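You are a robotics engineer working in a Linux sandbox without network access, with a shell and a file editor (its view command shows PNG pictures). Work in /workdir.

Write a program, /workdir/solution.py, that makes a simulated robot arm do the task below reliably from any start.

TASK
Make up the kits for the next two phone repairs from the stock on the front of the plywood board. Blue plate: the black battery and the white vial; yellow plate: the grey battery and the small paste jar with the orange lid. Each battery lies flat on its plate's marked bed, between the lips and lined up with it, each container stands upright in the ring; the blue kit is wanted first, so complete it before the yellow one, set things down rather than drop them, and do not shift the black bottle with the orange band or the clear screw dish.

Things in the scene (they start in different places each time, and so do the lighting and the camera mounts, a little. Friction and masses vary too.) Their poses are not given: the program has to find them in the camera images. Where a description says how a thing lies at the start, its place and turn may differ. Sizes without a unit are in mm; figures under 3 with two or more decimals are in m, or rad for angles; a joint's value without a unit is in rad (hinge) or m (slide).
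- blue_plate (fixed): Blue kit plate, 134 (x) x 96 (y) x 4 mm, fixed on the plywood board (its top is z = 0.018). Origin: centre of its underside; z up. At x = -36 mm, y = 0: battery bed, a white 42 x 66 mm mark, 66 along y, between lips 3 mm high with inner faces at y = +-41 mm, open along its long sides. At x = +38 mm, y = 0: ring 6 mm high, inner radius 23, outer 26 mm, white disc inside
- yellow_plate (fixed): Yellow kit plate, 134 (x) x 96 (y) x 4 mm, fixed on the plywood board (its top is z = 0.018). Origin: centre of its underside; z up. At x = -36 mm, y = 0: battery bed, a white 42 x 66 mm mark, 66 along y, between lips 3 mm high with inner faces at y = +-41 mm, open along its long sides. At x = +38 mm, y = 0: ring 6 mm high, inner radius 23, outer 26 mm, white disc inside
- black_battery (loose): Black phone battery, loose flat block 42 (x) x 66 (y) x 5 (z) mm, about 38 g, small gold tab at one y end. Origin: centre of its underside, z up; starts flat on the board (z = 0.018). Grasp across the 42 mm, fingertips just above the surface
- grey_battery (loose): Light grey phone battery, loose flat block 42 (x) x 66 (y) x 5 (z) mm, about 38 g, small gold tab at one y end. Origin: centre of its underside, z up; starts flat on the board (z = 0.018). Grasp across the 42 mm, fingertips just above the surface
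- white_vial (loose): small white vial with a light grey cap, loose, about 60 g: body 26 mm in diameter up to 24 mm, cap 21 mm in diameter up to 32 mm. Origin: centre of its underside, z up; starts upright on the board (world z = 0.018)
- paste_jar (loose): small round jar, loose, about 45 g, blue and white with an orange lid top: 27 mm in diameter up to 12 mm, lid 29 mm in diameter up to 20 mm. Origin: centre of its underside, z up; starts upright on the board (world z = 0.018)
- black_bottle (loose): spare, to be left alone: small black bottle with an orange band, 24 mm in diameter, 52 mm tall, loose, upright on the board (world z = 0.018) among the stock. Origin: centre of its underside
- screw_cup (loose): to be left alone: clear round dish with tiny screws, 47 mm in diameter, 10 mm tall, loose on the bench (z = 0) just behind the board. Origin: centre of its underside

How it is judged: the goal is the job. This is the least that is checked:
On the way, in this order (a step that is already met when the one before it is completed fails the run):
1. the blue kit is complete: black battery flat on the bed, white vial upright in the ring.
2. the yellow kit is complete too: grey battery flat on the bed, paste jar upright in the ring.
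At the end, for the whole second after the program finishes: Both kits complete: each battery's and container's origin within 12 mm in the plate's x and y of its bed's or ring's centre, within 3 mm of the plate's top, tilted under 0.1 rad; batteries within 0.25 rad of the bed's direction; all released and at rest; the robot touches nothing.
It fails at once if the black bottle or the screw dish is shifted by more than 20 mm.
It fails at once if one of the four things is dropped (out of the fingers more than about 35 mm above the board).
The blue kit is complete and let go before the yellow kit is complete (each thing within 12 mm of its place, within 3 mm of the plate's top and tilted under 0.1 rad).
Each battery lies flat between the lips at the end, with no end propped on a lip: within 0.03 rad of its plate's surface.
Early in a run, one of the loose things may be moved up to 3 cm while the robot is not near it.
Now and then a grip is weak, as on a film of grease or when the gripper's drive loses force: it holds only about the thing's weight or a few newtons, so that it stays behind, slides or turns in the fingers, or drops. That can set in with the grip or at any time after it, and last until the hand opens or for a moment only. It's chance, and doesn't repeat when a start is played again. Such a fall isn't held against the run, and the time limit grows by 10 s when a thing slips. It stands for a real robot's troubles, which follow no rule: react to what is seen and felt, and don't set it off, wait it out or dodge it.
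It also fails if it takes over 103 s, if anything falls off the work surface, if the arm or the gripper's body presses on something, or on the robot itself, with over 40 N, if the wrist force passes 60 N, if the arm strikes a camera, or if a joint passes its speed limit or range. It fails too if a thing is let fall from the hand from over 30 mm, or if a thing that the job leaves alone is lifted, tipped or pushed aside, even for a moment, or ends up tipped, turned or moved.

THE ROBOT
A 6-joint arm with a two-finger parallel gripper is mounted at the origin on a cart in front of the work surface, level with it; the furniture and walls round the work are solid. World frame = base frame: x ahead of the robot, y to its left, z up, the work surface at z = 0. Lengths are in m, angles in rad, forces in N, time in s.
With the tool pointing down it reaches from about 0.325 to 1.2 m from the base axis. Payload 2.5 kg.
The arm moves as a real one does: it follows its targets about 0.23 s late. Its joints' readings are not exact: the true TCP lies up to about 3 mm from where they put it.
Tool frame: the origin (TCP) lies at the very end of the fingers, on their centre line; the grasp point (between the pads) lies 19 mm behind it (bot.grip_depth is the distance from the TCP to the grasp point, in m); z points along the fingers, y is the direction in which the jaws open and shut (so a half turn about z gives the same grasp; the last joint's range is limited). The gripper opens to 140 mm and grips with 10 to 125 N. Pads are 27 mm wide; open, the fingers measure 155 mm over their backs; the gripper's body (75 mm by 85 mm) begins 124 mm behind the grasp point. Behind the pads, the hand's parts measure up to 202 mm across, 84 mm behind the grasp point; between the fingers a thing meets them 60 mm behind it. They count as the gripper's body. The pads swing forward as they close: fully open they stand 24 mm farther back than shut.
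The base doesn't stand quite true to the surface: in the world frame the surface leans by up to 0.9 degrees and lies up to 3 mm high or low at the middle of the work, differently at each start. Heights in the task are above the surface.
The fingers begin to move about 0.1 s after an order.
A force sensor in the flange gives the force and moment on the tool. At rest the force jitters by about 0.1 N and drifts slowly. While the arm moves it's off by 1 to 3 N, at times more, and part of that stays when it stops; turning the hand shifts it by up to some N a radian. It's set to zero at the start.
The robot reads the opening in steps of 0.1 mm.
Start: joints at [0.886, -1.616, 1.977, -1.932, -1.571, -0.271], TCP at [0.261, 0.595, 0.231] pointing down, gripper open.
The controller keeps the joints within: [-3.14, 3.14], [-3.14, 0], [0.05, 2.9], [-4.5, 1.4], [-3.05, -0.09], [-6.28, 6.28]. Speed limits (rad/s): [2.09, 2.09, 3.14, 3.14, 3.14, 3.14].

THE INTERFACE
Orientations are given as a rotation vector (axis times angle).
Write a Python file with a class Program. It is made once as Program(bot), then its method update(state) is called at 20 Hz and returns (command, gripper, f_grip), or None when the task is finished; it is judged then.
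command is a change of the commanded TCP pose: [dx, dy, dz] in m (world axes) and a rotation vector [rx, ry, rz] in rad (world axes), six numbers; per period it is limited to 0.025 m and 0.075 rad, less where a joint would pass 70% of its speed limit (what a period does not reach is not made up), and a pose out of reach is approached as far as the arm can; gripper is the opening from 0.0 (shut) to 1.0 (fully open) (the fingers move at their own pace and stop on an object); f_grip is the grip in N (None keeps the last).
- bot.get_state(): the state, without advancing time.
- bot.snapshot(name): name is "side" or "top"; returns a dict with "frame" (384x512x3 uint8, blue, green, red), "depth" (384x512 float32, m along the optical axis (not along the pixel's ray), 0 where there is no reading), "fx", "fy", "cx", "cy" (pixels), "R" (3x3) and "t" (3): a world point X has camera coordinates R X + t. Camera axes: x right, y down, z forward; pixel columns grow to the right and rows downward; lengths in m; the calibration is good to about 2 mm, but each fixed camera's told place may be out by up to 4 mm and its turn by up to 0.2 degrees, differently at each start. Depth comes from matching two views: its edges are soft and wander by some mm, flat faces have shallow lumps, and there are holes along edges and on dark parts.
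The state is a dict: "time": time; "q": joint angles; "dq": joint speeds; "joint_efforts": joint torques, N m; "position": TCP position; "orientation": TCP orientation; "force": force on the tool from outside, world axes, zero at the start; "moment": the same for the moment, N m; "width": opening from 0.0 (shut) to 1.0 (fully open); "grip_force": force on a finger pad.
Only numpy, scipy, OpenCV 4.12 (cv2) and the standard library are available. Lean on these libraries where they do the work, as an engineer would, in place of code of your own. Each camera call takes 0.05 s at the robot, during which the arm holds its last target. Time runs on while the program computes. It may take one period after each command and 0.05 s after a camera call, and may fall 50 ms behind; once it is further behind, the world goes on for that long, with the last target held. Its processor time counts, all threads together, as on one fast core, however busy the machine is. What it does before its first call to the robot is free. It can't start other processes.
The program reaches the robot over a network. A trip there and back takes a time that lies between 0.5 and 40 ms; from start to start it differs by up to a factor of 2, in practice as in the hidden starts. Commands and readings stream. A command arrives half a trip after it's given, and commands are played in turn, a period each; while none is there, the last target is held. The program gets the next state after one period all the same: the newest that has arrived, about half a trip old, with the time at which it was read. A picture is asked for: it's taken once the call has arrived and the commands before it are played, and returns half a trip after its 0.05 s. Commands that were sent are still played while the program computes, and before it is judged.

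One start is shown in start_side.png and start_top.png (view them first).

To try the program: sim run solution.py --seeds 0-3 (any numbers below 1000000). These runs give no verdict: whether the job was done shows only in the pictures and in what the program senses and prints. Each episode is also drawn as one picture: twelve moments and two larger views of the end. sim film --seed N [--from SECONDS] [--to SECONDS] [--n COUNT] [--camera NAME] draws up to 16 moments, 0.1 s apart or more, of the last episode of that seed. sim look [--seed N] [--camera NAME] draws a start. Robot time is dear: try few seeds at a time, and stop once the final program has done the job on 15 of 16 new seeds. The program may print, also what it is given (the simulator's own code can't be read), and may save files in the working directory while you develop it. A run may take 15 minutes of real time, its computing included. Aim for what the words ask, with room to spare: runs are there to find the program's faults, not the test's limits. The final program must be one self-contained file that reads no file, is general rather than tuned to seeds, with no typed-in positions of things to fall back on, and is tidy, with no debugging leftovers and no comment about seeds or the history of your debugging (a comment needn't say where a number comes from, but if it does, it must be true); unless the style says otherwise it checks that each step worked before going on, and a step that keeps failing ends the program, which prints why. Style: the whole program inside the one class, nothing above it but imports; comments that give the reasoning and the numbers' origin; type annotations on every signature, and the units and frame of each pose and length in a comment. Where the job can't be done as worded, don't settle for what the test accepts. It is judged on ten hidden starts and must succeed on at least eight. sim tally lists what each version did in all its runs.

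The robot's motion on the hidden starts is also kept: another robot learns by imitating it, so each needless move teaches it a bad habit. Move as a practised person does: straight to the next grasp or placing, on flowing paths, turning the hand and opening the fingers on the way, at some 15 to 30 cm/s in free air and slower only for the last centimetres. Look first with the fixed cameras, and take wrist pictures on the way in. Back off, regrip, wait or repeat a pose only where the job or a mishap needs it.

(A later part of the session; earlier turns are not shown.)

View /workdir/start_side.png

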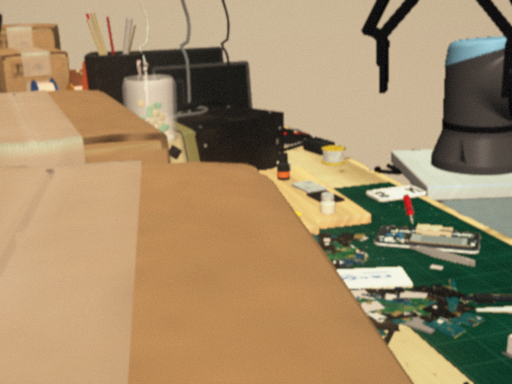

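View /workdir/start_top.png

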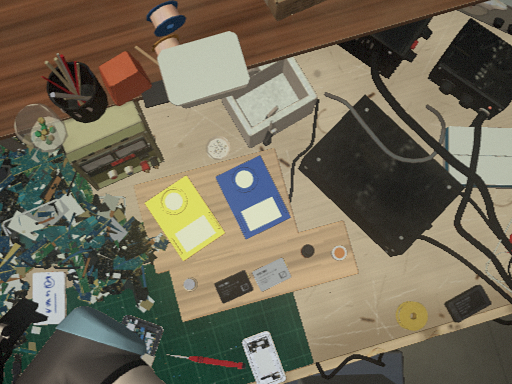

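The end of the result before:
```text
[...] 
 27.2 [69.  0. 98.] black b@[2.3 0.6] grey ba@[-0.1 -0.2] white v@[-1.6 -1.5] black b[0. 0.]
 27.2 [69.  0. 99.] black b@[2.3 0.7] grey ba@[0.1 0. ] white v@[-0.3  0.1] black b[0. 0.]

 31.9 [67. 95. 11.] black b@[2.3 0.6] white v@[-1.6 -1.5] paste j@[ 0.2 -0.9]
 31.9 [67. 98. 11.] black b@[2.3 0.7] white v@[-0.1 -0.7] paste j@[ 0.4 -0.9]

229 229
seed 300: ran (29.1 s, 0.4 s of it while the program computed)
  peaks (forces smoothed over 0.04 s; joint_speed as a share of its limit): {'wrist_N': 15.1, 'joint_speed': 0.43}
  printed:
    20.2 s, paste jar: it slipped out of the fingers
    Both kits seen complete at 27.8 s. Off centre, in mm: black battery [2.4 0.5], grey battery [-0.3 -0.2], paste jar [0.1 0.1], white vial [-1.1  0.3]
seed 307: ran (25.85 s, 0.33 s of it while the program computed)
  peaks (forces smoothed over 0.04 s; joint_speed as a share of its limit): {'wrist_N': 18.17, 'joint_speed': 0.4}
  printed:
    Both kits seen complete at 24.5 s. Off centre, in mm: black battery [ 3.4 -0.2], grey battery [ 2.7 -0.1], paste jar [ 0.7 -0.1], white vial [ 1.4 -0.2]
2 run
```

```bash
cd /workdir && sim run solution.py --seeds 400-407 2>&1 | tail -80
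```

```bash
cd /workdir && sed -n 1,480p solution.py
```

```bash
cd /workdir && sed -n 481,1000p solution.py
```

```text
seed 400: ran (26.86 s, 0.38 s of it while the program computed)
  peaks (forces smoothed over 0.04 s; joint_speed as a share of its limit): {'wrist_N': 18.47, 'joint_speed': 0.43}
  printed:
    2.1 s, black battery: it or a neighbour has been moved
    Both kits seen complete at 25.5 s. Off centre, in mm: black battery [4.  1.9], grey battery [-0.  -0.1], paste jar [ 0.7 -0.6], white vial [1.1 0.4]
seed 401: ran (27.25 s, 0.28 s of it while the program computed)
  peaks (forces smoothed over 0.04 s; joint_speed as a share of its limit): {'wrist_N': 21.79, 'joint_speed': 0.42}
  printed:
    Both kits seen complete at 25.9 s. Off centre, in mm: black battery [2.1 0.5], grey battery [-0.5 -0.1], paste jar [-0.2  0.9], white vial [ 0.9 -0.8]
seed 402: ran (29.36 s, 0.23 s of it while the program computed)
  peaks (forces smoothed over 0.04 s; joint_speed as a share of its limit): {'wrist_N': 15.43, 'joint_speed': 0.4}
  printed:
    10.4 s, white vial: no firm grip (20.0 mm, 12.2 N)
    Both kits seen complete at 28.1 s. Off centre, in mm: black battery [ 2.  -0.1], grey battery [-0.3 -0. ], paste jar [ 0.1 -0.4], white vial [ 0.8 -0. ]
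seed 403: ran (27.04 s, 0.17 s of it while the program computed)
  peaks (forces smoothed over 0.04 s; joint_speed as a share of its limit): {'wrist_N': 18.59, 'joint_speed': 0.42}
  printed:
    Both kits seen complete at 25.7 s. Off centre, in mm: black battery [ 1.  -0.1], grey battery [-0.   0.1], paste jar [ 0.  -0.4], white vial [ 0.5 -0.3]
seed 404: ran (28.69 s, 0.4 s of it while the program computed)
  peaks (forces smoothed over 0.04 s; joint_speed as a share of its limit): {'wrist_N': 17.06, 'joint_speed': 0.43}
  printed:
    1.9 s, black battery: it or a neighbour has been moved
    Both kits seen complete at 27.3 s. Off centre, in mm: black battery [1.4 0.3], grey battery [-0.1 -0.2], paste jar [-0.1 -0.3], white vial [-1.3 -0. ]
seed 405: ran (27.47 s, 0.4 s of it while the program computed)
  peaks (forces smoothed over 0.04 s; joint_speed as a share of its limit): {'wrist_N': 14.9, 'joint_speed': 0.39}
  printed:
    1.7 s, black battery: it or a neighbour has been moved
    Both kits seen complete at 26.1 s. Off centre, in mm: black battery [ 2.1 -0.3], grey battery [ 0.2 -0. ], paste jar [0.6 0.3], white vial [-0.1  0.2]
seed 406: ran (26.72 s, 0.5 s of it while the program computed)
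  peaks (forces smoothed over 0.04 s; joint_speed as a share of its limit): {'wrist_N': 15.46, 'joint_speed': 0.4}
  printed:
    7.9 s, white vial: it or a neighbour has been moved
    Both kits seen complete at 25.4 s. Off centre, in mm: black battery [1.5 0. ], grey battery [-0.4  0. ], paste jar [-0.5  1. ], white vial [ 1.2 -0.6]
seed 407: ran (25.22 s, 0.4 s of it while the program computed)
  peaks (forces smoothed over 0.04 s; joint_speed as a share of its limit): {'wrist_N': 21.94, 'joint_speed': 0.46}
  printed:
    Both kits seen complete at 23.9 s. Off centre, in mm: black battery [1.9 0.5], grey battery [-0.4  0.1], paste jar [-0.1  0.2], white vial [1. 0.]
seed 400 drawn, picture: /workdir/pics/film_81_400.png
seed 401 drawn, picture: /workdir/pics/film_81_401.png
seed 402 drawn, picture: /workdir/pics/film_81_402.png
seed 403 drawn, picture: /workdir/pics/film_81_403.png
seed 404 drawn, picture: /workdir/pics/film_81_404.png
seed 405 drawn, picture: /workdir/pics/film_81_405.png
seed 406 drawn, picture: /workdir/pics/film_81_406.png
seed 407 drawn, picture: /workdir/pics/film_81_407.png
8 run
```

```text
from collections import Counter, deque
from collections.abc import Callable, Generator
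from typing import Any, NamedTuple

import cv2
import numpy as np
from scipy import ndimage
from scipy.optimize import least_squares
from scipy.spatial.transform import Rotation


class Program:
    """Makes up the blue repair kit, then the yellow one.

    The top camera finds everything, the wrist force finds the board's height and ends each
    set-down, and the side camera checks that a thing has not moved while the arm hid it.

    Units are m, rad, N and s throughout. Positions are in the world frame as the top camera sees
    it; the arm's readings differ from that by `offset`. A "pose" is (x, y, yaw) in that frame, yaw
    being the direction of a thing's own x axis or of the jaws' travel. A "height" is above the
    board's top, a "z" is a world coordinate. A "shape" is a rounded rectangle in the frame of a
    pose: (half size along x, half size along y, corner radius), which also describes a disc.
    Motions are generators that yield one command per period.
    """

    class Thing(NamedTuple):
        colour: str                        # of its top face
        shape: tuple[float, float, float]  # its outline, m, own frame
        face: tuple[float, float, float]   # the coloured part of its top, m, own frame
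        height: float                      # m, from its underside
        plate: str | None                  # the kit it belongs to

    Shape = tuple[float, float, float]
    Step = tuple[np.ndarray, float, float]  # pose change (m, rad, world), opening (0 to 1), N
    Motion = Generator[Step, None, Any]
    # Called each period with the level distance (m) still to go; an answer stops the move.
    Watch = Callable[[float], str | None]

    # Sizes are the task's, but for the orange spot on the lid, which was read off the pictures.
    # The order is the order of work. A battery comes first, as it finds the board by touch.
    BATTERY = (0.021, 0.033, 0.0)  # shape, m, own frame
    THINGS = {
        "black battery": Thing("black", BATTERY, BATTERY, 0.005, "blue"),
        "white vial": Thing("grey", (0.013,) * 3, (0.0105,) * 3, 0.032, "blue"),
        "grey battery": Thing("grey", BATTERY, BATTERY, 0.005, "yellow"),
        "paste jar": Thing("orange", (0.0145,) * 3, (0.010,) * 3, 0.020, "yellow"),
        "black bottle": Thing("black", (0.012,) * 3, (0.012,) * 3, 0.052, None),
    }
    BOARD_Z = 0.018                # m, nominal world z of the board's top
    PLATE = (0.067, 0.048, 0.0)    # shape, m, own frame
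    PLATE_HEIGHT = 0.004           # m above the board
    LIP_HEIGHT = 0.007             # m above the board: the plate and 3 mm
    RING_HEIGHT = 0.010            # m above the board: the plate and 6 mm
    BED_X, RING_X = -0.036, 0.038  # m, centres in the plate's frame

    STROKE = 0.140                 # m, full opening
    PAD_HALF_WIDTH = 0.0135        # m, along the tool's x
    FINGER_THICKNESS = 0.0075      # m, along the tool's y: (155 - 140) / 2 mm
    CAP_ABOVE_TCP = 0.395          # m up the tool's axis to the rim of the wrist's round blue cap
    CAP_RADIUS = 0.0455            # m; both measured with the top camera
    GRIP = 15.0                    # N; 25 times the heaviest weight, yet lets a jammed thing slide
    SIDE_GAP = 0.011               # m from pad to thing on the way down, for camera and arm errors

    PERIOD = 0.05                  # s
    SPEED = 0.27                   # m/s in free air
    ACCELERATION = 0.8             # m/s^2, along the path and across it
    TURN_RATE = 1.2                # rad/s; the interface allows 1.5
    # Contact was measured at about 30 N/mm and the arm runs on for up to 0.2 s after one, so
    # this speed keeps a touch to half of the wrist's 60 N.
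    CREEP = 0.005                  # m/s
    SLOPE_ERROR = 0.008            # m/m, of the board's slope as depth gives it
    CELL = 0.0015                  # m, of the plan view; a little finer than a top camera pixel
    TRIES = 6                      # per thing

    def __init__(self, bot: Any) -> None:
        self.bot = bot
        self.state = bot.get_state()
        self.forces = deque([0.0], maxlen=8)  # N, recent forces on the tool along world z
        self.offset = np.zeros(3)             # m, world: arm's reading minus camera's view
        self.calibrated = False

        # What has been commanded so far.
        self.goal = np.array(self.state["position"])                     # TCP, m, world
        self.rotation = Rotation.from_rotvec(self.state["orientation"])  # tool to world
        self.yaw = self.bearing(self.rotation.apply([0, 1, 0]))          # of the jaws, rad, world
        self.opening = self.STROKE                                       # m

        # Poses are (m, m, rad), world.
        self.poses: dict[str, np.ndarray] = {}   # last known; a held or lost thing has no entry
        self.plates: dict[str, np.ndarray] = {}
        self.unseen: dict[str, np.ndarray] = {}  # put down but not yet seen: pose between the jaws
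        self.set_down: set[str] = set()          # put in place, and not since seen out of place
        self.unsteady: set[str] = set()          # touched and not cleanly set down: may have tipped
        self.approached: set[str] = set()        # already checked with the side camera
        self.touches: list[np.ndarray] = []      # m, world: points of the board's top, felt
        self.script = self.work()

    def update(self, state: dict) -> Step | None:
        self.state = state
        self.forces.append(state["force"][2])
        try:
            return next(self.script, None)
        except RuntimeError as reason:
            print(f"Stopped at {state['time']:.1f} s: {reason}")
            return None

    # ------------------------------------------------------------------ the job

    def work(self) -> Motion:
        """Serves the first thing that is out of place, until all four are seen in place."""
        self.survey()
        tries: Counter[str] = Counter()
        while (name := self.next_thing()) or self.unseen:
            if name is None:
                yield from self.find(min(self.unseen))
                continue
            tries[name] += 1
            if tries[name] > self.TRIES:
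                raise RuntimeError(f"the {name} is not in place after {self.TRIES} tries")
            if name not in self.poses:
                yield from self.find(name)
            trouble = yield from self.transfer(name)
            if trouble:
                print(f"{self.state['time']:.1f} s, {name}: {trouble}")
                yield from self.find(name)
        print(f"Both kits seen complete at {self.state['time']:.1f} s. Off centre, in mm:",
              ", ".join(f"{name} {np.round(1000 * self.misplacement(name)[:2], 1)}"
                        for name in sorted(self.set_down)))

    def next_thing(self) -> str | None:
        return next((name for name, thing in self.THINGS.items()
                     if thing.plate and name not in self.set_down), None)

    def target(self, name: str) -> np.ndarray:
        """Pose of the thing's bed or ring."""
        plate = self.plates[self.THINGS[name].plate]
        along = self.BED_X if self.is_battery(name) else self.RING_X
        return plate + np.append(along * self.direction(plate[2]), 0)

    def misplacement(self, name: str) -> np.ndarray:
        """The thing's pose in the frame of its bed or ring."""
        pose, target = self.poses[name], self.target(name)
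        return np.append(self.to_frame(pose[:2], target), self.half_turn(pose[2] - target[2]))

    def in_place(self, name: str) -> bool:
        """Whether it is clear of the lips (8 mm of play) or the ring (9.5 mm), with 2 mm spare."""
        x, y, turn = np.abs(self.misplacement(name))
        if self.is_battery(name):
            return x < 0.008 and y + self.BATTERY[0] * turn < 0.006 and turn < 0.15
        return np.hypot(x, y) < 0.0075

    def transfer(self, name: str) -> Motion:
        """Takes one thing to its place. Returns what went wrong, or None."""
        pose, goal = self.poses[name], self.target(name)
        base = float(self.ground(pose[:2], name))
        # A thing that has fallen may lean on an edge; the 6 mm ring is the highest.
        doubt = min(0.006, np.ptp(self.ground(self.box(pose, self.THINGS[name].shape), name)))
        if self.is_battery(name):
            hand, size, opening = self.choose_battery_grasp(name)
            turn = self.half_turn(goal[2] - pose[2])
            if size > 2 * self.BATTERY[0]:
                doubt += 0.002  # a finger at its end may stop on a lip, 2 mm before it is down
        else:
            size = 2 * self.THINGS[name].shape[0]
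            opening = size + 2 * self.SIDE_GAP
            yaw, turn = self.choose_container_grasp(name, opening)
            hand = np.append(pose[:2], yaw)

        trouble = yield from self.pick(name, hand, size, opening, base)
        if trouble or self.next_thing() != name:
            return trouble

        # A grasp off centre calls for a placing off centre.
        off_centre = self.to_frame(pose[:2], hand)[1]
        yaw = self.yaw + turn
        hand = np.append(goal[:2] - off_centre * self.direction(yaw + np.pi / 2), yaw)
        underside = self.goal[2] - self.level(pose) - base
        del self.poses[name]
        trouble = yield from self.place(name, hand, underside, doubt)
        if not trouble:
            self.poses[name] = goal
            self.set_down.add(name)
            self.unseen[name] = np.append(goal[:2], yaw)
        return trouble

    def pick(self, name: str, hand: np.ndarray, size: float, opening: float, base: float) -> Motion:
        """Grips a thing `size` wide, whose underside is at the height `base`, at a hand pose.

        Returns what went wrong, or None. The hand is left open if the look on the way in shows
        that an earlier thing needs putting right first.
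        """
        floor = self.ground(self.finger_sweep(hand, size, opening), name, 0.003).max()
        # A battery is only 5 mm thick, so the fingers feel for the surface that it lies on.
        feel = self.is_battery(name) and floor >= base
        if feel:
            height = floor + self.level_doubt(hand) - self.drawback(opening)
        else:
            # 11 mm up a container, the pads cover the jar's lid and will clear the 6 mm ring.
            height = base + (0.001 if self.is_battery(name) else 0.011) - self.drawback(size)
        end = np.append(hand[:2], self.level(hand) + height)
        checked = False

        def watch(remaining: float) -> str | None:
            nonlocal checked
            if remaining < 0.05 and not checked:  # the last moment to stay up
                checked = True
                if self.has_moved(name):
                    return "it or a neighbour has been moved"
            if checked and self.bumped():
                self.unsteady.add(name)
                return "the fingers met something"
            return None

        trouble = yield from self.travel(end, hand[2], self.open_hand(opening), 0.0, opening, watch)
        if trouble:
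            return trouble
        # The arm is still catching up, so this picture costs no time. It shows the rest of the
        # stock and what was last put on the plates, and may correct `offset` for this grasp.
        self.look(ignore=name)
        trouble = yield from self.settle(end, 0.0015 if feel else 0.0025, watch)
        if trouble or self.next_thing() != name:
            return trouble

        self.unsteady.add(name)
        if feel:
            contact = yield from self.creep(self.level(hand) - self.drawback(opening) - 0.010)
            if contact is None:
                return "the fingers did not find the board"
            # The pads swing forward as they close, so the hand gives way by that and 1 mm more.
            felt = contact + self.drawback(opening)
            yield from self.settle(np.append(hand[:2], felt - self.drawback(size) + 0.001), 0.003)
        if not (yield from self.close(size)):
            return f"no firm grip ({1000 * self.width():.1f} mm, {self.state['grip_force']:.1f} N)"
        if feel and floor == 0:
            self.note_touch(felt)
        return None

    def close(self, size: float) -> Motion:
        """Grips a thing of the given width. Returns whether it is firmly held."""
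        firm = 0
        for _ in range(25):
            # 0.12 m/s, half the fingers' own pace, so that the first pad does not knock it away.
            self.opening = max(0.0, self.opening - 0.006)
            yield self.step(self.goal, self.yaw)
            firm = firm + 1 if self.state["grip_force"] > 0.6 * self.GRIP else 0
            if firm == 2:
                self.opening = 0.0
                # Gripped things read 1 to 3 mm under their size.
                return -0.005 < self.width() - size < 0.002
        return False

    def place(self, name: str, hand: np.ndarray, underside: float, doubt: float) -> Motion:
        """Carries the held thing to a hand pose, sets it down and lets go.

        Its underside is `underside` below the TCP, give or take `doubt`. Returns what went wrong,
        or None.
        """
        thing, held_width = self.THINGS[name], self.width()
        load = (held_width / 2 + self.FINGER_THICKNESS, thing.shape[1], 0.0)
        rest = self.PLATE_HEIGHT + underside  # the TCP's height when the thing is down
        rest_z, margin = self.level(hand) + rest, self.level_doubt(hand) + doubt
        wary = False

        def narrowed() -> bool:
            return self.width() < held_width - 0.0015

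        def watch(remaining: float) -> str | None:
            if self.width() < 0.6 * held_width:  # the vial's cap is 0.8 of its body
                return "lost"
            # A sound grip keeps over 0.9 of its force.
            if not wary and (narrowed() or self.state["grip_force"] < 0.85 * self.GRIP):
                return "sliding"
            # Only on the way down: the force also changes as the thing leaves the board.
            return "bumped" if remaining == 0 and self.bumped() else None

        def carry(slide: float) -> Program.Motion:
            end = np.append(hand[:2], rest_z + margin + slide)
            hanging = underside + slide * narrowed()
            return ((yield from self.travel(end, hand[2], load, hanging, 0.0, watch))
                    or (yield from self.settle(end, 0.0015, watch)))

        event = yield from carry(0.0)
        wary = True
        if event == "sliding":
            # It may now hang lower by all that the pads covered, so start feeling that much sooner.
            arrived = np.linalg.norm(self.goal[:2] - hand[:2]) < 0.001
            event = None if arrived else (yield from carry(0.65 * thing.height))
        contact = None if event else (yield from self.creep(rest_z - margin - 0.002, watch))
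        if watch(1.0) == "lost":
            return "it slipped out of the fingers"
        if contact is None:
            # It has slid or turned in the fingers; the next picture tells how it has ended up.
            print(f"{self.state['time']:.1f} s, {name}: set down without a firm touch")
        else:
            if not doubt and abs(contact - rest_z) < margin:
                self.unsteady.discard(name)
                self.note_touch(contact - rest)
            yield self.step(np.append(self.goal[:2], contact + 0.0003), self.yaw)
        yield from self.release(held_width + 0.018)
        return None

    def release(self, opening: float) -> Motion:
        """Opens the fingers, and returns once they are well on their way to that opening."""
        self.opening = opening
        for period in range(25):
            # Fingers that have not opened after 0.3 s are caught inside the lips, having let go
            # of a battery's ends: ease them up and out, at 10 mm/s.
            yield self.step(self.goal + [0, 0, 0.0005 * (period > 6)], self.yaw)
            if self.width() > opening - 0.012:
                return
        raise RuntimeError("the fingers do not open")

    def find(self, name: str) -> Motion:
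        """Draws the hand back until the top camera sees the thing."""
        if self.state["grip_force"] > 0 and self.width() > 0.01:
            yield from self.release(self.width() + 0.018)
        # The wrist and knuckles hide the board up to about 0.12 m round the hand, and the arm
        # hides what lies towards the base. So go 0.15 m towards the base from where the thing
        # should be, and sideways for what the arm's inner limit (0.325) leaves of that.
        near = self.poses.get(name, self.tcp())[:2]
        bearing, distance = self.bearing(near), np.linalg.norm(near)
        inner = 0.345
        radius = max(inner, distance - 0.15)
        swing = np.copysign(np.sqrt(max(0, 0.13 ** 2 - (distance - radius) ** 2)) / distance,
                            self.bearing(self.goal) - bearing)
        opening = max(self.opening, 0.04)
        for radius, swing in ((radius, swing), (inner, 0.35), (inner, -0.35)):
            spot = radius * self.direction(bearing + swing)
            end = np.append(spot, self.level(spot) + 0.08)
            yield from self.travel(end, self.yaw, self.open_hand(opening), 0.0, opening)
            yield from self.settle(end, 0.015)
            if name in self.look():
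                return
        raise RuntimeError(f"the {name} is not to be seen on the board; it may have fallen over")

    # ------------------------------------------------------------------ choosing the grasp

    def finger_sweep(self, hand: np.ndarray, size: float, opening: float) -> np.ndarray:
        """World (x, y) points that the fingertips cover in closing from `opening` to `size`."""
        reach = np.linspace(size / 2, opening / 2 + self.FINGER_THICKNESS, 7)
        local = np.meshgrid(np.append(reach, -reach), np.linspace(-1, 1, 9) * self.PAD_HALF_WIDTH)
        return self.from_frame(np.dstack(local).reshape(-1, 2), hand)

    def open_hand(self, opening: float) -> Shape:
        """Shape round both fingers."""
        return opening / 2 + self.FINGER_THICKNESS, self.PAD_HALF_WIDTH, 0.0

    def ground(self, points: np.ndarray, but: str, margin: float = 0.0) -> np.ndarray:
        """Height of the highest part within `margin` of world (x, y) points, but for one thing."""
        heights = [self.PLATE_HEIGHT * (self.plate_distance(points) < margin)]
        for plate in self.plates.values():
            x, y = self.to_frame(points, plate).T
            # The lips are about as long as the bed is wide, and 4 mm thick in the pictures.
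            lips = np.maximum(abs(x - self.BED_X) - 0.021, abs(abs(y) - 0.043) - 0.002)
            ring = abs(np.hypot(x - self.RING_X, y) - 0.0245) - 0.0015
            heights += [self.LIP_HEIGHT * (lips < margin), self.RING_HEIGHT * (ring < margin)]
        heights += [(self.support(pose) + self.THINGS[name].height)
                    * (self.distance(points, pose, self.THINGS[name].shape) < margin)
                    for name, pose in self.poses.items() if name != but]
        return np.max(heights, axis=0)

    def choose_battery_grasp(self, name: str) -> tuple[np.ndarray, float, float]:
        """Hand pose, width held and opening of the plainest grasp that has room for the fingers.

        A finger that comes down on a plate's edge or a neighbour passes over the battery, so
        it tries opening less, then gripping off centre, and last gripping by the ends.
        """
        pose = self.poses[name]
        base = self.ground(pose[:2], name)
        grasps = []
        for turn, size in ((0, 2 * self.BATTERY[0]), (np.pi / 2, 2 * self.BATTERY[1])):
            yaw = self.yaw + self.half_turn(pose[2] + turn - self.yaw)
            # Off centre by no more than leaves 20 mm of the pads on the battery.
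            most = sum(self.BATTERY) - size / 2 + self.PAD_HALF_WIDTH - 0.020
            for shift in most * np.array([0, 1, -1, 2, -2, 3, -3, 4, -4]) / 4:
                hand = np.append(pose[:2] + shift * self.direction(yaw + np.pi / 2), yaw)
                for opening in size + 2 * np.array([self.SIDE_GAP, 0.008, 0.005]):
                    sweep = self.finger_sweep(hand, size, opening)
                    too_high = self.ground(sweep, name, 0.003).max() - base
                    if too_high <= 0:
                        return hand, size, opening
                    grasps.append((too_high, len(grasps), hand, size, opening))
        return min(grasps)[2:]

    def choose_container_grasp(self, name: str, opening: float) -> tuple[float, float]:
        """Yaw of the jaws at the grasp and their turn on the way: the least that leaves room.

        A container can be held any way round, so the hand can keep clear of its neighbours and
        of the equipment round the board. Above the pads the hand is taken as a capsule 134 mm by
        44 mm, a little more than it measures in the side pictures.
        """
        start, goal = self.poses[name][:2], self.target(name)[:2]
        yaws = self.yaw + np.linspace(-np.pi / 2, np.pi / 2, 19)
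        shares = np.linspace(0, 1, 9)
        lack = np.zeros((len(shares), len(yaws)))  # shortfall from 20 mm of room, along the way
        for i, share in enumerate(shares):
            spot = start + share * (goal - start)
            near = self.equipment[np.linalg.norm(self.equipment - spot, axis=1) < 0.09]
            for j, yaw in enumerate(yaws):
                room = self.distance(near, np.append(spot, yaw), (0.067, 0.022, 0.022))
                lack[i, j] = 0.02 - room.min(initial=0.02)
        for other, pose in self.poses.items():
            if other != name and not self.is_battery(other):
                for j, yaw in enumerate(yaws):
                    room = self.distance(pose[:2], np.append(start, yaw), self.open_hand(opening))
                    lack[0, j] = max(lack[0, j], 0.02 - room + self.THINGS[other].shape[0])

        # Every pair of yaws for picking and placing; 10 mm short is as bad as 2 rad of turning.
        pick, place = np.indices((len(yaws), len(yaws)))
        lacks = np.array([lack[i, np.rint(pick + self.ease(share) * (place - pick)).astype(int)]
                          for i, share in enumerate(shares)])
        turning = np.abs(yaws[pick] - self.yaw) + np.abs(yaws[place] - yaws[pick])
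        cost = turning + 2 * ((lacks / 0.01) ** 2).sum(axis=0)
        pick, place = np.unravel_index(cost.argmin(), cost.shape)
        return yaws[pick], yaws[place] - yaws[pick]

    # ------------------------------------------------------------------ moving

    def step(self, position: np.ndarray, yaw: float) -> Step:
        """The command that takes the TCP to a position, its jaws to a yaw, square to the board."""
        # The tool's y axis is the jaws' direction and its z axis points down.
        wanted = self.lean * Rotation.from_euler("xz", [np.pi, yaw + np.pi / 2])
        turn = (wanted * self.rotation.inv()).as_rotvec()
        turn[:2] = np.clip(turn[:2], -0.002, 0.002)  # takes up the lean over the first move
        command = np.append(position - self.goal, turn)
        self.rotation = Rotation.from_rotvec(turn) * self.rotation
        self.goal, self.yaw = np.array(position), yaw
        return command, self.opening / self.STROKE, self.GRIP

    def route(self, end: np.ndarray, yaw: float, shape: Shape, underside: float) -> np.ndarray:
        """TCP positions, 1 mm apart, of an arch from the commanded position to `end`.

        The hand and its load fill `shape` and reach `underside` below the TCP. The arch is only
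        as high as the things under it need, so that a thing that slips has little way to fall.
        """
        start = self.goal
        span = np.linalg.norm(end[:2] - start[:2])
        shares = np.linspace(0, 1, 41)
        tops = np.full(len(shares), self.RING_HEIGHT)  # heights to clear along the way
        standing = [name for name in self.poses if not self.is_battery(name)]
        centres = np.array([self.poses[name][:2] for name in standing]).reshape(-1, 2)
        radii = np.array([self.THINGS[name].shape[0] for name in standing])
        heights = np.array([self.THINGS[name].height for name in standing]) + self.PLATE_HEIGHT
        for i, share in enumerate(shares):
            hand = np.append(start[:2] + share * (end[:2] - start[:2]),
                             self.yaw + self.ease(share) * (yaw - self.yaw))
            under = self.distance(centres, hand, shape) < radii + 0.012
            tops[i] = heights[under].max(initial=tops[i])
        tops += max(self.level(start), self.level(end)) + underside

        # Straight up past whatever is close by, round the corner, across, and the same down.
        # The lagging arm cuts corners, so it is over its goal well before it gets down to it.
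        cruise = tops.max() + 0.02
        up = np.append(start[:2], max(cruise, start[2]))
        over = np.append(end[:2], max(cruise, end[2]))
        leg = (over - up) * min(0.5, 0.05 / max(span, 1e-6))
        clear = np.append(start[:2], max(start[2], tops[shares * span <= 0.03].max()))
        down = np.append(end[:2], max(end[2], tops[(1 - shares) * span <= 0.03].max() + 0.008))
        u = np.linspace(0, 1, 30)[:, None]
        corners = [(1 - u) ** 2 * a + 2 * u * (1 - u) * b + u ** 2 * c
                   for a, b, c in ((clear, up, up + leg), (over - leg, over, down))]
        points = np.vstack([start, *corners, end])
        along = np.append(0, np.linalg.norm(np.diff(points, axis=0), axis=1).cumsum())
        even = np.linspace(0, along[-1], max(3, int(along[-1] / 0.001)))
        return np.column_stack([np.interp(even, along, axis) for axis in points.T])

    def travel(self, end: np.ndarray, yaw: float, shape: Shape, underside: float, opening: float,
               watch: Watch | None = None) -> Motion:
        """Flows along a route, turning the hand and setting the opening on the way.

        Returns `watch`'s answer, if any.
        """
        points = self.route(end, yaw, shape, underside)
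        remaining = np.linalg.norm(points[:, :2] - end[:2], axis=1).round(6)
        progress = (self.ease(1 - remaining / remaining[0]) if remaining[0] > 0.01
                    else np.linspace(0, 1, len(points)))
        yaws = self.yaw + progress * (yaw - self.yaw)
        openings = self.opening + np.minimum(1, 2 * progress) * (opening - self.opening)

        # The fastest speed that the bends and the turning allow, then limited to what can be
```

```text
        # reached from rest and braked to rest: v^2 changes by at most 2 a per metre.
        along = np.append(0, np.linalg.norm(np.diff(points, axis=0), axis=1).cumsum())
        pitch = max(along[1], 1e-6)
        bend = np.linalg.norm(np.gradient(np.gradient(points, axis=0), axis=0), axis=1) / pitch ** 2
        twist = np.abs(np.gradient(yaws)) / pitch
        landing = 0.03 + 4 * (along[-1] - along)  # 7 cm/s at 1 cm from the end
        square = np.minimum.reduce([np.minimum(self.SPEED, landing) ** 2,
                                    self.ACCELERATION / (bend + 1e-6),
                                    (self.TURN_RATE / (twist + 1e-6)) ** 2])
        square[[0, -1]] = 0
        gain = 2 * self.ACCELERATION * along
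        square = np.minimum.accumulate(square - gain) + gain
        square = np.minimum.accumulate((square + gain)[::-1])[::-1] - gain
        speeds = np.sqrt(np.maximum(square, 1e-12))
        times = np.append(0, (2 * np.diff(along) / (speeds[1:] + speeds[:-1])).cumsum())

        table = np.column_stack([points, yaws, openings, remaining])
        for time in np.linspace(0, times[-1], int(times[-1] / self.PERIOD) + 2)[1:]:
            row = [np.interp(time, times, column) for column in table.T]
            self.opening = row[4]
            yield self.step(np.array(row[:3]), row[3])
            if watch and (answer := watch(row[5])):
                yield from self.halt()
                return answer
        return None

    def halt(self) -> Motion:
        """Stops a descent where the lagging arm now is."""
        yield self.step(self.goal + [0, 0, np.clip(self.tcp()[2] - self.goal[2], 0, 0.024)],
                        self.yaw)

    def settle(self, end: np.ndarray, tolerance: float, watch: Watch | None = None) -> Motion:
        """Waits for the TCP to get close to a nearby position. Returns `watch`'s answer, if any."""
        for _ in range(40):
            yield self.step(end, self.yaw)
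            if watch and (answer := watch(0.0)):
                yield from self.halt()
                return answer
            if np.linalg.norm(self.tcp() - self.goal) < tolerance:
                return None
        raise RuntimeError("the arm does not reach its target")

    def creep(self, floor_z: float, watch: Watch | None = None) -> Motion:
        """Lowers the hand until it is pushed back. Returns the TCP's z there, or None."""
        free = np.median(self.forces)
        while self.goal[2] > floor_z - 0.002:  # the arm trails its goal by less than that
            yield self.step(self.goal - [0, 0, self.CREEP * self.PERIOD], self.yaw)
            # 3 N is the wrist sensor's error in motion. Open pads feel a touch sooner.
            if self.forces[-1] - free > 3.0 or (self.opening > 0 and self.state["grip_force"] > 1):
                return self.tcp()[2]
            if watch and watch(0.0):
                break
        return None

    def bumped(self) -> bool:
        """Whether the tool is pushed up by more than fast motion can account for."""
        return self.forces[-1] - np.median(self.forces) > 8.0

    def tcp(self) -> np.ndarray:
        return self.state["position"] - self.offset

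    def width(self) -> float:
        return self.state["width"] * self.STROKE

    def drawback(self, opening: float) -> float:
        """How far the fingertips stand behind the TCP at an opening.

        An arc of 100 mm radius, foremost 5 mm from shut, gives the stated 24 mm when fully open
        and the 3.6 and 1.1 mm that were measured by touch at openings of 64 and 42 mm.
        """
        return 0.1 - np.sqrt(0.1 ** 2 - (opening / 2 - 0.005) ** 2)

    def level(self, spot: np.ndarray) -> float:
        """World z of the board's top under a point or pose."""
        return self.plane @ np.append(spot[:2] - self.middle, 1)

    def level_doubt(self, spot: np.ndarray) -> float:
        """How far `level` may be out at a point or pose."""
        if not self.touches:
            return 0.008  # 3 mm for the surface, 3 for the arm's readings, 2 for the lean
        nearest = np.linalg.norm(np.array(self.touches)[:, :2] - spot[:2], axis=1).min()
        return 0.001 + self.SLOPE_ERROR * nearest

    def note_touch(self, z: float) -> None:
        """Refits the board's plane with its top felt at this z under the TCP."""
        self.touches.append(np.append(self.goal[:2], z))
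        felt = np.array(self.touches)
        rows = np.vstack([np.eye(3),
                          np.column_stack([felt[:, :2] - self.middle, np.ones(len(felt))])])
        values = np.append(self.seen_plane, felt[:, 2])
        errors = np.array([self.SLOPE_ERROR, self.SLOPE_ERROR, 0.005] + [0.0005] * len(felt))
        self.plane = np.linalg.lstsq(rows / errors[:, None], values / errors)[0]

    # ------------------------------------------------------------------ seeing

    def survey(self) -> None:
        """Finds the plates, the board, the equipment and the stock before the arm hides them."""
        shot = self.bot.snapshot("top")
        self.first_side = self.bot.snapshot("side")
        self.eye = -shot["R"].T @ shot["t"]  # top camera's world position
        rows, columns = np.indices(shot["depth"].shape)
        # World direction of each pixel, per metre of depth.
        self.rays = np.dstack([(columns - shot["cx"]) / shot["fx"],
                               (rows - shot["cy"]) / shot["fy"], np.ones(rows.shape)]) @ shot["R"]

        # The plan view is the picture laid on the board's plane: `grid` is each cell's (x, y).
        rays = self.rays[[0, 0, -1, -1], [0, -1, 0, -1]]
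        corners = self.eye[:2] + rays[:, :2] * (self.BOARD_Z - self.eye[2]) / rays[:, 2:]
        self.grid = np.dstack(np.meshgrid(*(np.arange(low, high, self.CELL) for low, high
                                            in zip(corners.min(axis=0), corners.max(axis=0)))))
        on_board = np.dstack([self.grid, np.full(self.grid.shape[:2], self.BOARD_Z)])
        self.pixels = self.project(shot, on_board).astype(np.float32)
        image, z = self.plan_view(shot)

        # Glare washes colours out but changes their differences little. The blue plate stands out
        # in any light (80 levels or more of blue over red), and its marks give the light's colour.
        blue, green, red = cv2.split(image)
        marks = self.find_plate("blue", (blue - red > 40) & (blue - green > 25), image)
        self.white = np.median(image[marks], axis=0)
        blue, green, red = cv2.split(image / self.white)
        # Green less blue is over 0.4 of white on the yellow plate, and up to 0.2 on wood.
        marks |= self.find_plate("yellow", (green - blue > 0.29) & (red > 0.7), image)

        # The board is the wood round the plates that is higher than the bench, 18 mm below.
        self.middle = np.mean([pose[:2] for pose in self.plates.values()], axis=0)
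        plates = self.plate_distance(self.grid) < 0.004
        wood = (blue < 0.88 * red) & (green < 1.05 * red) & (green > 0.45)
        raised = np.abs(self.smooth(z) - (np.nanmedian(z[plates]) - self.PLATE_HEIGHT)) < 0.009
        board = self.largest(self.opened((wood & raised) | plates, 0.012))
        flat = ~self.grown(~board, 0.012) & ~np.isnan(z)  # depth is rounded off at edges
        terms = np.column_stack([self.grid[flat] - self.middle, np.ones(flat.sum())])
        # The board's top as a plane: slope along x, slope along y, z at `middle`.
        plane = np.linalg.lstsq(terms, (z - plates * self.PLATE_HEIGHT)[flat])[0]
        bare_z = (self.grid - self.middle) @ plane[:2] + plane[2] + plates * self.PLATE_HEIGHT
        self.lean = Rotation.from_rotvec([plane[1], -plane[0], 0])
        # The slopes come from depth, but the nominal level is surer than the one depth gives.
        self.plane = self.seen_plane = np.append(plane[:2], self.BOARD_Z)

        # World (x, y) of all that is high enough to meet the hand above its pads, but the arm.
        cloud = (self.eye + self.rays * shot["depth"][..., None])[::2, ::2]
        self.equipment = cloud[(cloud[..., 2] > 0.085) & (cloud[..., 2] < 0.23)][:, :2]

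        area = self.hull(board)
        x, y, w, h = cv2.boundingRect(self.grown(area, 0.03).astype(np.uint8))
        crop = np.s_[y:y + h, x:x + w]
        self.grid, self.pixels = self.grid[crop], self.pixels[crop].copy()
        self.area = self.grown(area, 0.012)[crop]  # a thing may overhang the board's edge
        self.marks = self.grown(marks, 0.003)[crop]
        self.first_green, self.bare_z = green[crop] + 0.01, bare_z[crop]
        self.locate(shot, None)
        if missing := [name for name in self.THINGS if name not in self.poses]:
            raise RuntimeError(f"cannot find the {' or the '.join(missing)}")
        self.first_poses = dict(self.poses)

    def find_plate(self, name: str, coloured: np.ndarray, image: np.ndarray) -> np.ndarray:
        """Takes a plate's pose from its two white marks. Returns their cells in the plan view."""
        body = self.hull(self.largest(self.opened(coloured, 0.004)))
        whiteness = image.min(axis=2) * body  # half as much on either plate as on its marks
        marks = self.opened(whiteness > 0.72 * whiteness.max(), 0.015)
        bed = self.largest(marks)
        disc = marks & ~bed
        if bed.any() and disc.any():
            bed, disc = (self.seen_at(self.grid[mark].mean(axis=0), self.PLATE_HEIGHT)
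                         for mark in (bed, self.largest(disc)))
            spacing = self.RING_X - self.BED_X
            if abs(np.linalg.norm(disc - bed) - spacing) < 0.005:
                self.plates[name] = np.append(bed - (disc - bed) * self.BED_X / spacing,
                                              self.bearing(disc - bed))
                return marks
        raise RuntimeError(f"cannot find the {name} plate")

    def look(self, ignore: str | None = None) -> set[str]:
        """Takes a top picture and returns the things seen, but for the one under the hand."""
        shot = self.bot.snapshot("top")
        self.state = self.bot.get_state()
        if ignore and not self.calibrated:
            self.calibrate(shot)
        return self.locate(shot, ignore)

    def calibrate(self, shot: dict) -> None:
        """Measures `offset` from the wrist's round cap, which lies on the tool's axis."""
        axis = Rotation.from_rotvec(self.state["orientation"]).apply([0, 0, 1])
        cap = self.state["position"] - self.CAP_ABOVE_TCP * axis
        u, v = self.project(shot, cap).astype(int)
        window = np.s_[max(v - 50, 0):v + 50, max(u - 50, 0):u + 50]  # the cap is 70 pixels wide
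        rays = self.rays[window]
        points = self.eye[:2] + rays[..., :2] * (cap[2] - self.eye[2]) / rays[..., 2:]
        # Its rim is darker than its middle, but of the same tint.
        colour = np.log(shot["frame"] + 1.0)
        tint = colour[..., :2] - colour[..., 2:]
        alike = np.abs(tint[window] - tint[v - 5:v + 5, u - 5:u + 5].mean(axis=(0, 1))) < 0.17
        disc = ndimage.binary_fill_holes(
            self.largest(ndimage.binary_opening(alike.all(axis=2), iterations=3)))
        if disc.any():
            centre = points[disc].mean(axis=0)
            radius = np.sqrt(2 * points[disc].var(axis=0).sum())
            if abs(radius - self.CAP_RADIUS) < 0.002 and np.linalg.norm(cap[:2] - centre) < 0.012:
                self.shift_offset(cap[:2] - centre - self.offset[:2])
                self.calibrated = True

    def shift_offset(self, change: np.ndarray) -> None:
        """Adds a world (x, y) change to `offset`, and renames the places that the arm gave."""
        change = np.append(change, 0)
        self.offset, self.goal = self.offset + change, self.goal - change
        self.unseen = {name: pose - change for name, pose in self.unseen.items()}

    def locate(self, shot: dict, ignore: str | None) -> set[str]:
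        """Updates the poses from a top picture and returns the things seen in it.

        A thing that the arm hides keeps its pose.
        """
        colours, relief, visible = self.classify(shot)
        seen = set()
        # Batteries go first, so that their corners are not taken for a container of that colour.
        for name in sorted(self.THINGS, key=self.is_battery, reverse=True):
            thing, last = self.THINGS[name], self.poses.get(name)
            evidence = colours[thing.colour]
            if name == ignore:
                guess = None
            elif self.is_battery(name):
                guess = self.guess_battery(evidence, colours["brightness"])
            else:
                # Depth rounds small things off and is some mm out of place.
                likely = self.grown(relief > thing.height / 2, 0.008)
                if last is not None:  # it is moved by 30 mm at most
                    likely &= np.linalg.norm(self.grid - last[:2], axis=2) < 0.045
                if name in self.unsteady:
                    likely &= self.flat_topped(evidence, colours["brightness"])
                guess = self.guess_disc(evidence, likely, thing.face[0])
            pose = None if guess is None else self.fit(evidence, visible, guess, thing.face)
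            if pose is not None:
                top = thing.height + self.support(pose)
                self.sighted(name, np.append(self.seen_at(pose[:2], top), pose[2]))
                seen.add(name)
            elif (last is not None and thing.plate and name != ignore
                  and visible[self.distance(self.grid, last, thing.shape) < 0.015].all()):
                print(f"{self.state['time']:.1f} s, {name}: not where it was")
                del self.poses[name]
                self.set_down.discard(name)
                self.unseen.pop(name, None)
            if self.is_battery(name) and name in self.poses:
                evidence[(self.distance(self.grid, self.poses[name], thing.face) < 0.002)
                         & ~self.grown(relief > 0.016, 0.005)] = 0
        return seen

    def sighted(self, name: str, pose: np.ndarray) -> None:
        """Records where a thing is seen, and judges it if it has been set down."""
        self.poses[name] = pose
        meant = self.unseen.pop(name, None)
        if meant is not None and self.is_battery(name):
            # The jaws centred the battery, so its error in their direction is what `offset` lacks.
            # A larger error than `offset` can have means that the battery was disturbed.
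            error = self.to_frame(pose[:2], meant)[0]
            if abs(error) < (0.006 if self.calibrated else 0.012):
                self.shift_offset(-error * self.direction(meant[2]))
        if name in self.set_down and not self.in_place(name):
            print(f"{self.state['time']:.1f} s, {name}: seen out of place")
            self.set_down.discard(name)

    def classify(self, shot: dict) -> tuple[dict[str, np.ndarray], np.ndarray, np.ndarray]:
        """Plan views of a top picture.

        They are: how far each cell is of each colour (0 to 1), and its brightness; its height
        above the board or plate; whether the arm leaves it visible.
        """
        image, z = self.plan_view(shot)
        height = z - self.bare_z
        # The arm is what is far above the tallest thing, with the holes in depth along its edges.
        tall = height > 0.075
        visible = ~self.grown(ndimage.binary_propagation(tall, mask=tall | np.isnan(z)), 0.004)
        relief = self.smooth(np.where(self.grown(~visible, 0.005), np.nan, height))
        usable = visible & self.area
        # The camera's exposure changes as the arm comes into view.
        image = image / self.white + 0.01
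        exposure = np.median((image[..., 1] / self.first_green)[usable]) if usable.any() else 1
        blue, green, red = cv2.split(image / exposure)
        # Grey can be 0.9 as bright as a white mark, so over the marks it has to be darker than
        # the same spot was at the start, or else as high as the vial.
        covered = np.maximum(self.ramp(green / self.first_green, 0.97, 0.92),
                             self.ramp(relief, 0.020, 0.026))
        # Measured against the white marks, black is up to 0.26 as bright and grey 0.7 or more, so
        # the limit between them allows for both glare and shadow. The dark mat beside the board
        # has at least 0.08 more green than red. Blue over red is under 0.8 on wood, about 1 on
        # grey and over 2 on the blue plate. Red less green is about 0.27 on the jar's lid and 0.1
        # on wood.
        colours = {
            "black": (self.ramp(np.maximum(red, blue), 0.6, 0.42)
                      * self.ramp(green - red, 0.08, 0.04) * usable),
            "grey": (self.ramp(blue / red, 0.84, 0.95) * self.ramp(blue / red, 1.7, 1.3) * usable
                     * self.ramp(green, 0.42, 0.54) * np.where(self.marks, covered, 1)),
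            "orange": self.ramp(red - green, 0.14, 0.2) * usable,
            "brightness": green,
        }
        return colours, relief, visible

    def guess_battery(self, evidence: np.ndarray, brightness: np.ndarray) -> np.ndarray | None:
        """Rough pose in the plan view of a battery-sized patch of a colour."""
        # Smoothing fills in the print, and the opening takes off any container that touches it.
        patches, count = ndimage.label(self.opened(self.smooth(evidence) > 0.45, 0.03))
        for label in range(1, count + 1):
            patch = patches == label
            centre, sides, degrees = cv2.minAreaRect(self.grid[patch].astype(np.float32))
            # The print on a battery tells it from an empty bed in shadow, which is as large.
            printed = brightness[ndimage.binary_erosion(patch, iterations=3)].std() > 0.03
            if printed and np.allclose(sorted(sides), (0.042, 0.066), atol=0.009):
                return np.array([*centre, np.radians(degrees + 90 * (sides[0] > sides[1]))])
        return None

    def flat_topped(self, evidence: np.ndarray, brightness: np.ndarray) -> np.ndarray:
        """Cells near the middle of an evenly lit patch of a colour: an upright container's top.

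        Brightness was measured to vary by 0.01 over the vial's cap and by over 0.03 along its side.
        """
        window = self.brush(0.0135) / self.brush(0.0135).sum()
        filled, mean, square = (cv2.filter2D(values.astype(float), -1, window)
                                for values in (evidence, brightness, brightness ** 2))
        return self.grown((filled > 0.8) & (square - mean ** 2 < 0.021 ** 2), 0.004)

    def guess_disc(self, evidence: np.ndarray, likely: np.ndarray,
                   radius: float) -> np.ndarray | None:
        """Rough pose in the plan view of the best disc of a colour among the likely cells."""
        away = self.CELL * np.hypot(*np.mgrid[-14:15, -14:15])
        inside, border = away < radius, (away > radius + 0.003) & (away < radius + 0.008)
        score = likely * cv2.filter2D(evidence, -1, inside / inside.sum() - border / border.sum())
        best = np.unravel_index(score.argmax(), score.shape)
        return np.append(self.grid[best], 0) if score[best] > 0.55 else None

    def fit(self, evidence: np.ndarray, visible: np.ndarray, guess: np.ndarray,
            shape: Shape) -> np.ndarray | None:
        """Fits a shape's pose to a colour's edges. None if the arm hides part of it."""
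        distance = self.distance(self.grid, guess, shape)
        if visible[distance < 0.002].mean() < 0.95:
            return None
        edge = visible & (np.abs(distance) < 0.005)
        points, values = self.grid[edge], evidence[edge]

        def misfit(pose: np.ndarray) -> np.ndarray:
            # The last term keeps the yaw of a disc, which has none, from wandering.
            return np.append(self.ramp(self.distance(points, pose, shape), 0.002, -0.002) - values,
                             pose[2] - guess[2])

        return least_squares(misfit, guess, x_scale=[0.001, 0.001, 0.03], xtol=1e-4, max_nfev=8).x

    def has_moved(self, name: str) -> bool:
        """Whether the side camera sees a change since the start where the hand is about to go.

        That covers the thing and those neighbours, hidden by the wrist, that are tall enough to
        be in its way. Only a first approach needs this: a later one follows a look from the top.
        """
        unmoved = [other for other, pose in self.poses.items()
                   if np.linalg.norm(pose[:2] - self.first_poses[other][:2]) < 0.003]
        suspects = [other for other in unmoved if other == name or (
            self.THINGS[other].height > 0.025
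            and np.linalg.norm(self.poses[other][:2] - self.poses[name][:2]) < 0.09)]
        if name in self.approached or not suspects:
            return False
        self.approached.add(name)
        before = self.tcp()
        shot = self.bot.snapshot("side")
        self.state = self.bot.get_state()

        def outline(other: str, pose: np.ndarray, margin: int) -> np.ndarray:
            thing = self.THINGS[other]
            top = self.support(pose) + thing.height
            return self.silhouette(shot, [pose], thing.shape, 0, top, margin)

        region = np.any([outline(other, self.poses[other], 3) for other in suspects], axis=0)
        # Leave out the hand and what is known to have moved; 7 pixels cover the cameras' errors.
        low = min(before[2], self.tcp()[2]) - self.level(before)
        hands = [np.append(spot[:2], self.yaw) for spot in (before, self.tcp())]
        region &= ~self.silhouette(shot, hands, self.open_hand(self.width()), low, low + 0.2, 7)
        for other, pose in (*self.first_poses.items(), *self.poses.items()):
            if other not in unmoved:
                region &= ~outline(other, pose, 7)
        change = cv2.blur(shot["frame"].astype(np.float32) - self.first_side["frame"], (3, 3))
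        blue, green, red = change[region].T
        # A passing shadow would change the brightness a little and the tint less.
        return np.count_nonzero((np.abs(red - blue) > 24) | (np.abs(green) > 45)) > 12

    def silhouette(self, shot: dict, poses: list[np.ndarray], shape: Shape, low: float,
                   high: float, margin: int) -> np.ndarray:
        """Pixels, and `margin` more, of a box round a shape at some poses between two heights."""
        points = [[*point, self.level(pose) + height] for pose in poses
                  for point in self.box(pose, shape) for height in (low, high)]
        outline = cv2.convexHull(np.rint(self.project(shot, np.array(points))).astype(np.int32))
        mask = cv2.fillConvexPoly(np.zeros(shot["depth"].shape, np.uint8), outline, 1)
        return cv2.polylines(mask, [outline], True, 1, 2 * margin) > 0

    def plan_view(self, shot: dict) -> tuple[np.ndarray, np.ndarray]:
        """A top picture's colour and world z (NaN without a reading) at each cell of `grid`."""
        z = np.where(shot["depth"] > 0, self.eye[2] + self.rays[..., 2] * shot["depth"], np.nan)
        return (cv2.remap(shot["frame"].astype(np.float32), self.pixels, None, cv2.INTER_LINEAR),
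                cv2.remap(z, self.pixels, None, cv2.INTER_NEAREST, borderValue=np.nan))

    def seen_at(self, spot: np.ndarray, height: float) -> np.ndarray:
        """World (x, y) of a point at a height that the plan view shows at `spot`."""
        return spot + (self.eye[:2] - spot) * height / (self.eye[2] - self.BOARD_Z)

    @staticmethod
    def project(shot: dict, points: np.ndarray) -> np.ndarray:
        """Pixel (column, row) of world points."""
        camera = points @ shot["R"].T + shot["t"]
        return (camera[..., :2] / camera[..., 2:] * [shot["fx"], shot["fy"]]
                + [shot["cx"], shot["cy"]])

    # ------------------------------------------------------------------ masks in the plan view

    def brush(self, diameter: float) -> np.ndarray:
        return cv2.getStructuringElement(cv2.MORPH_ELLIPSE, (int(diameter / self.CELL) | 1,) * 2)

    def opened(self, mask: np.ndarray, diameter: float) -> np.ndarray:
        """The mask without its parts that are narrower than the diameter."""
        return cv2.morphologyEx(mask.astype(np.uint8), cv2.MORPH_OPEN, self.brush(diameter)) > 0

    def grown(self, mask: np.ndarray, margin: float) -> np.ndarray:
        return cv2.dilate(mask.astype(np.uint8), self.brush(2 * margin)) > 0

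    @staticmethod
    def largest(mask: np.ndarray) -> np.ndarray:
        labels, _ = ndimage.label(mask)
        return mask & (labels == np.bincount(labels[mask], minlength=1).argmax())

    @staticmethod
    def hull(mask: np.ndarray) -> np.ndarray:
        filled = np.zeros(mask.shape, np.uint8)
        if mask.any():
            cv2.fillConvexPoly(filled, cv2.convexHull(cv2.findNonZero(mask.astype(np.uint8))), 1)
        return filled > 0

    @staticmethod
    def smooth(values: np.ndarray) -> np.ndarray:
        """Local mean over 7 cells (10 mm) that skips missing readings."""
        known = ~np.isnan(values)
        return (cv2.blur(np.where(known, values, 0), (7, 7))
                / (cv2.blur(known.astype(float), (7, 7)) + 1e-6))

    # ------------------------------------------------------------------ plane geometry

    def is_battery(self, name: str) -> bool:
        return self.THINGS[name].shape == self.BATTERY

    def plate_distance(self, points: np.ndarray) -> np.ndarray:
        """Distance of world (x, y) points from the nearer plate, negative on it."""
        return np.minimum(*(self.distance(points, pose, self.PLATE)
                            for pose in self.plates.values()))

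    def support(self, pose: np.ndarray) -> float:
        """Height of what a thing at a pose stands on."""
        return self.PLATE_HEIGHT * (self.plate_distance(pose[:2]) < 0)

    def distance(self, points: np.ndarray, pose: np.ndarray, shape: Shape) -> np.ndarray:
        """Distance of world (x, y) points from a shape at a pose, negative inside it."""
        local = np.abs(self.to_frame(points, pose))
        x, y = local[..., 0] - shape[0] + shape[2], local[..., 1] - shape[1] + shape[2]
        return (np.hypot(np.maximum(x, 0), np.maximum(y, 0))
                + np.minimum(np.maximum(x, y), 0) - shape[2])

    def box(self, pose: np.ndarray, shape: Shape) -> np.ndarray:
        """World (x, y) points spread over the rectangle round a shape at a pose."""
        return self.from_frame(np.mgrid[-1:1:5j, -1:1:5j].reshape(2, -1).T * shape[:2], pose)

    def to_frame(self, points: np.ndarray, pose: np.ndarray) -> np.ndarray:
        """World (x, y) points in the frame of a pose."""
        cos, sin = self.direction(pose[2])
        return (points - pose[:2]) @ np.array([[cos, -sin], [sin, cos]])

    def from_frame(self, points: np.ndarray, pose: np.ndarray) -> np.ndarray:
        """World (x, y) of points given in the frame of a pose."""
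        cos, sin = self.direction(pose[2])
        return points @ np.array([[cos, sin], [-sin, cos]]) + pose[:2]

    @staticmethod
    def direction(yaw: float) -> np.ndarray:
        return np.array([np.cos(yaw), np.sin(yaw)])

    @staticmethod
    def bearing(vector: np.ndarray) -> float:
        return np.arctan2(vector[1], vector[0])

    @staticmethod
    def half_turn(angle: float) -> float:
        """The angle within a quarter turn either way; jaws and batteries look the same turned."""
        return (angle + np.pi / 2) % np.pi - np.pi / 2

    @staticmethod
    def ramp(values: np.ndarray, zero: float, one: float) -> np.ndarray:
        return np.clip((values - zero) / (one - zero), 0, 1)

    @staticmethod
    def ease(share: Any) -> Any:
        """Rises from 0 to 1 like its argument, but starts and ends smoothly."""
        return share ** 2 * (3 - 2 * share)
```

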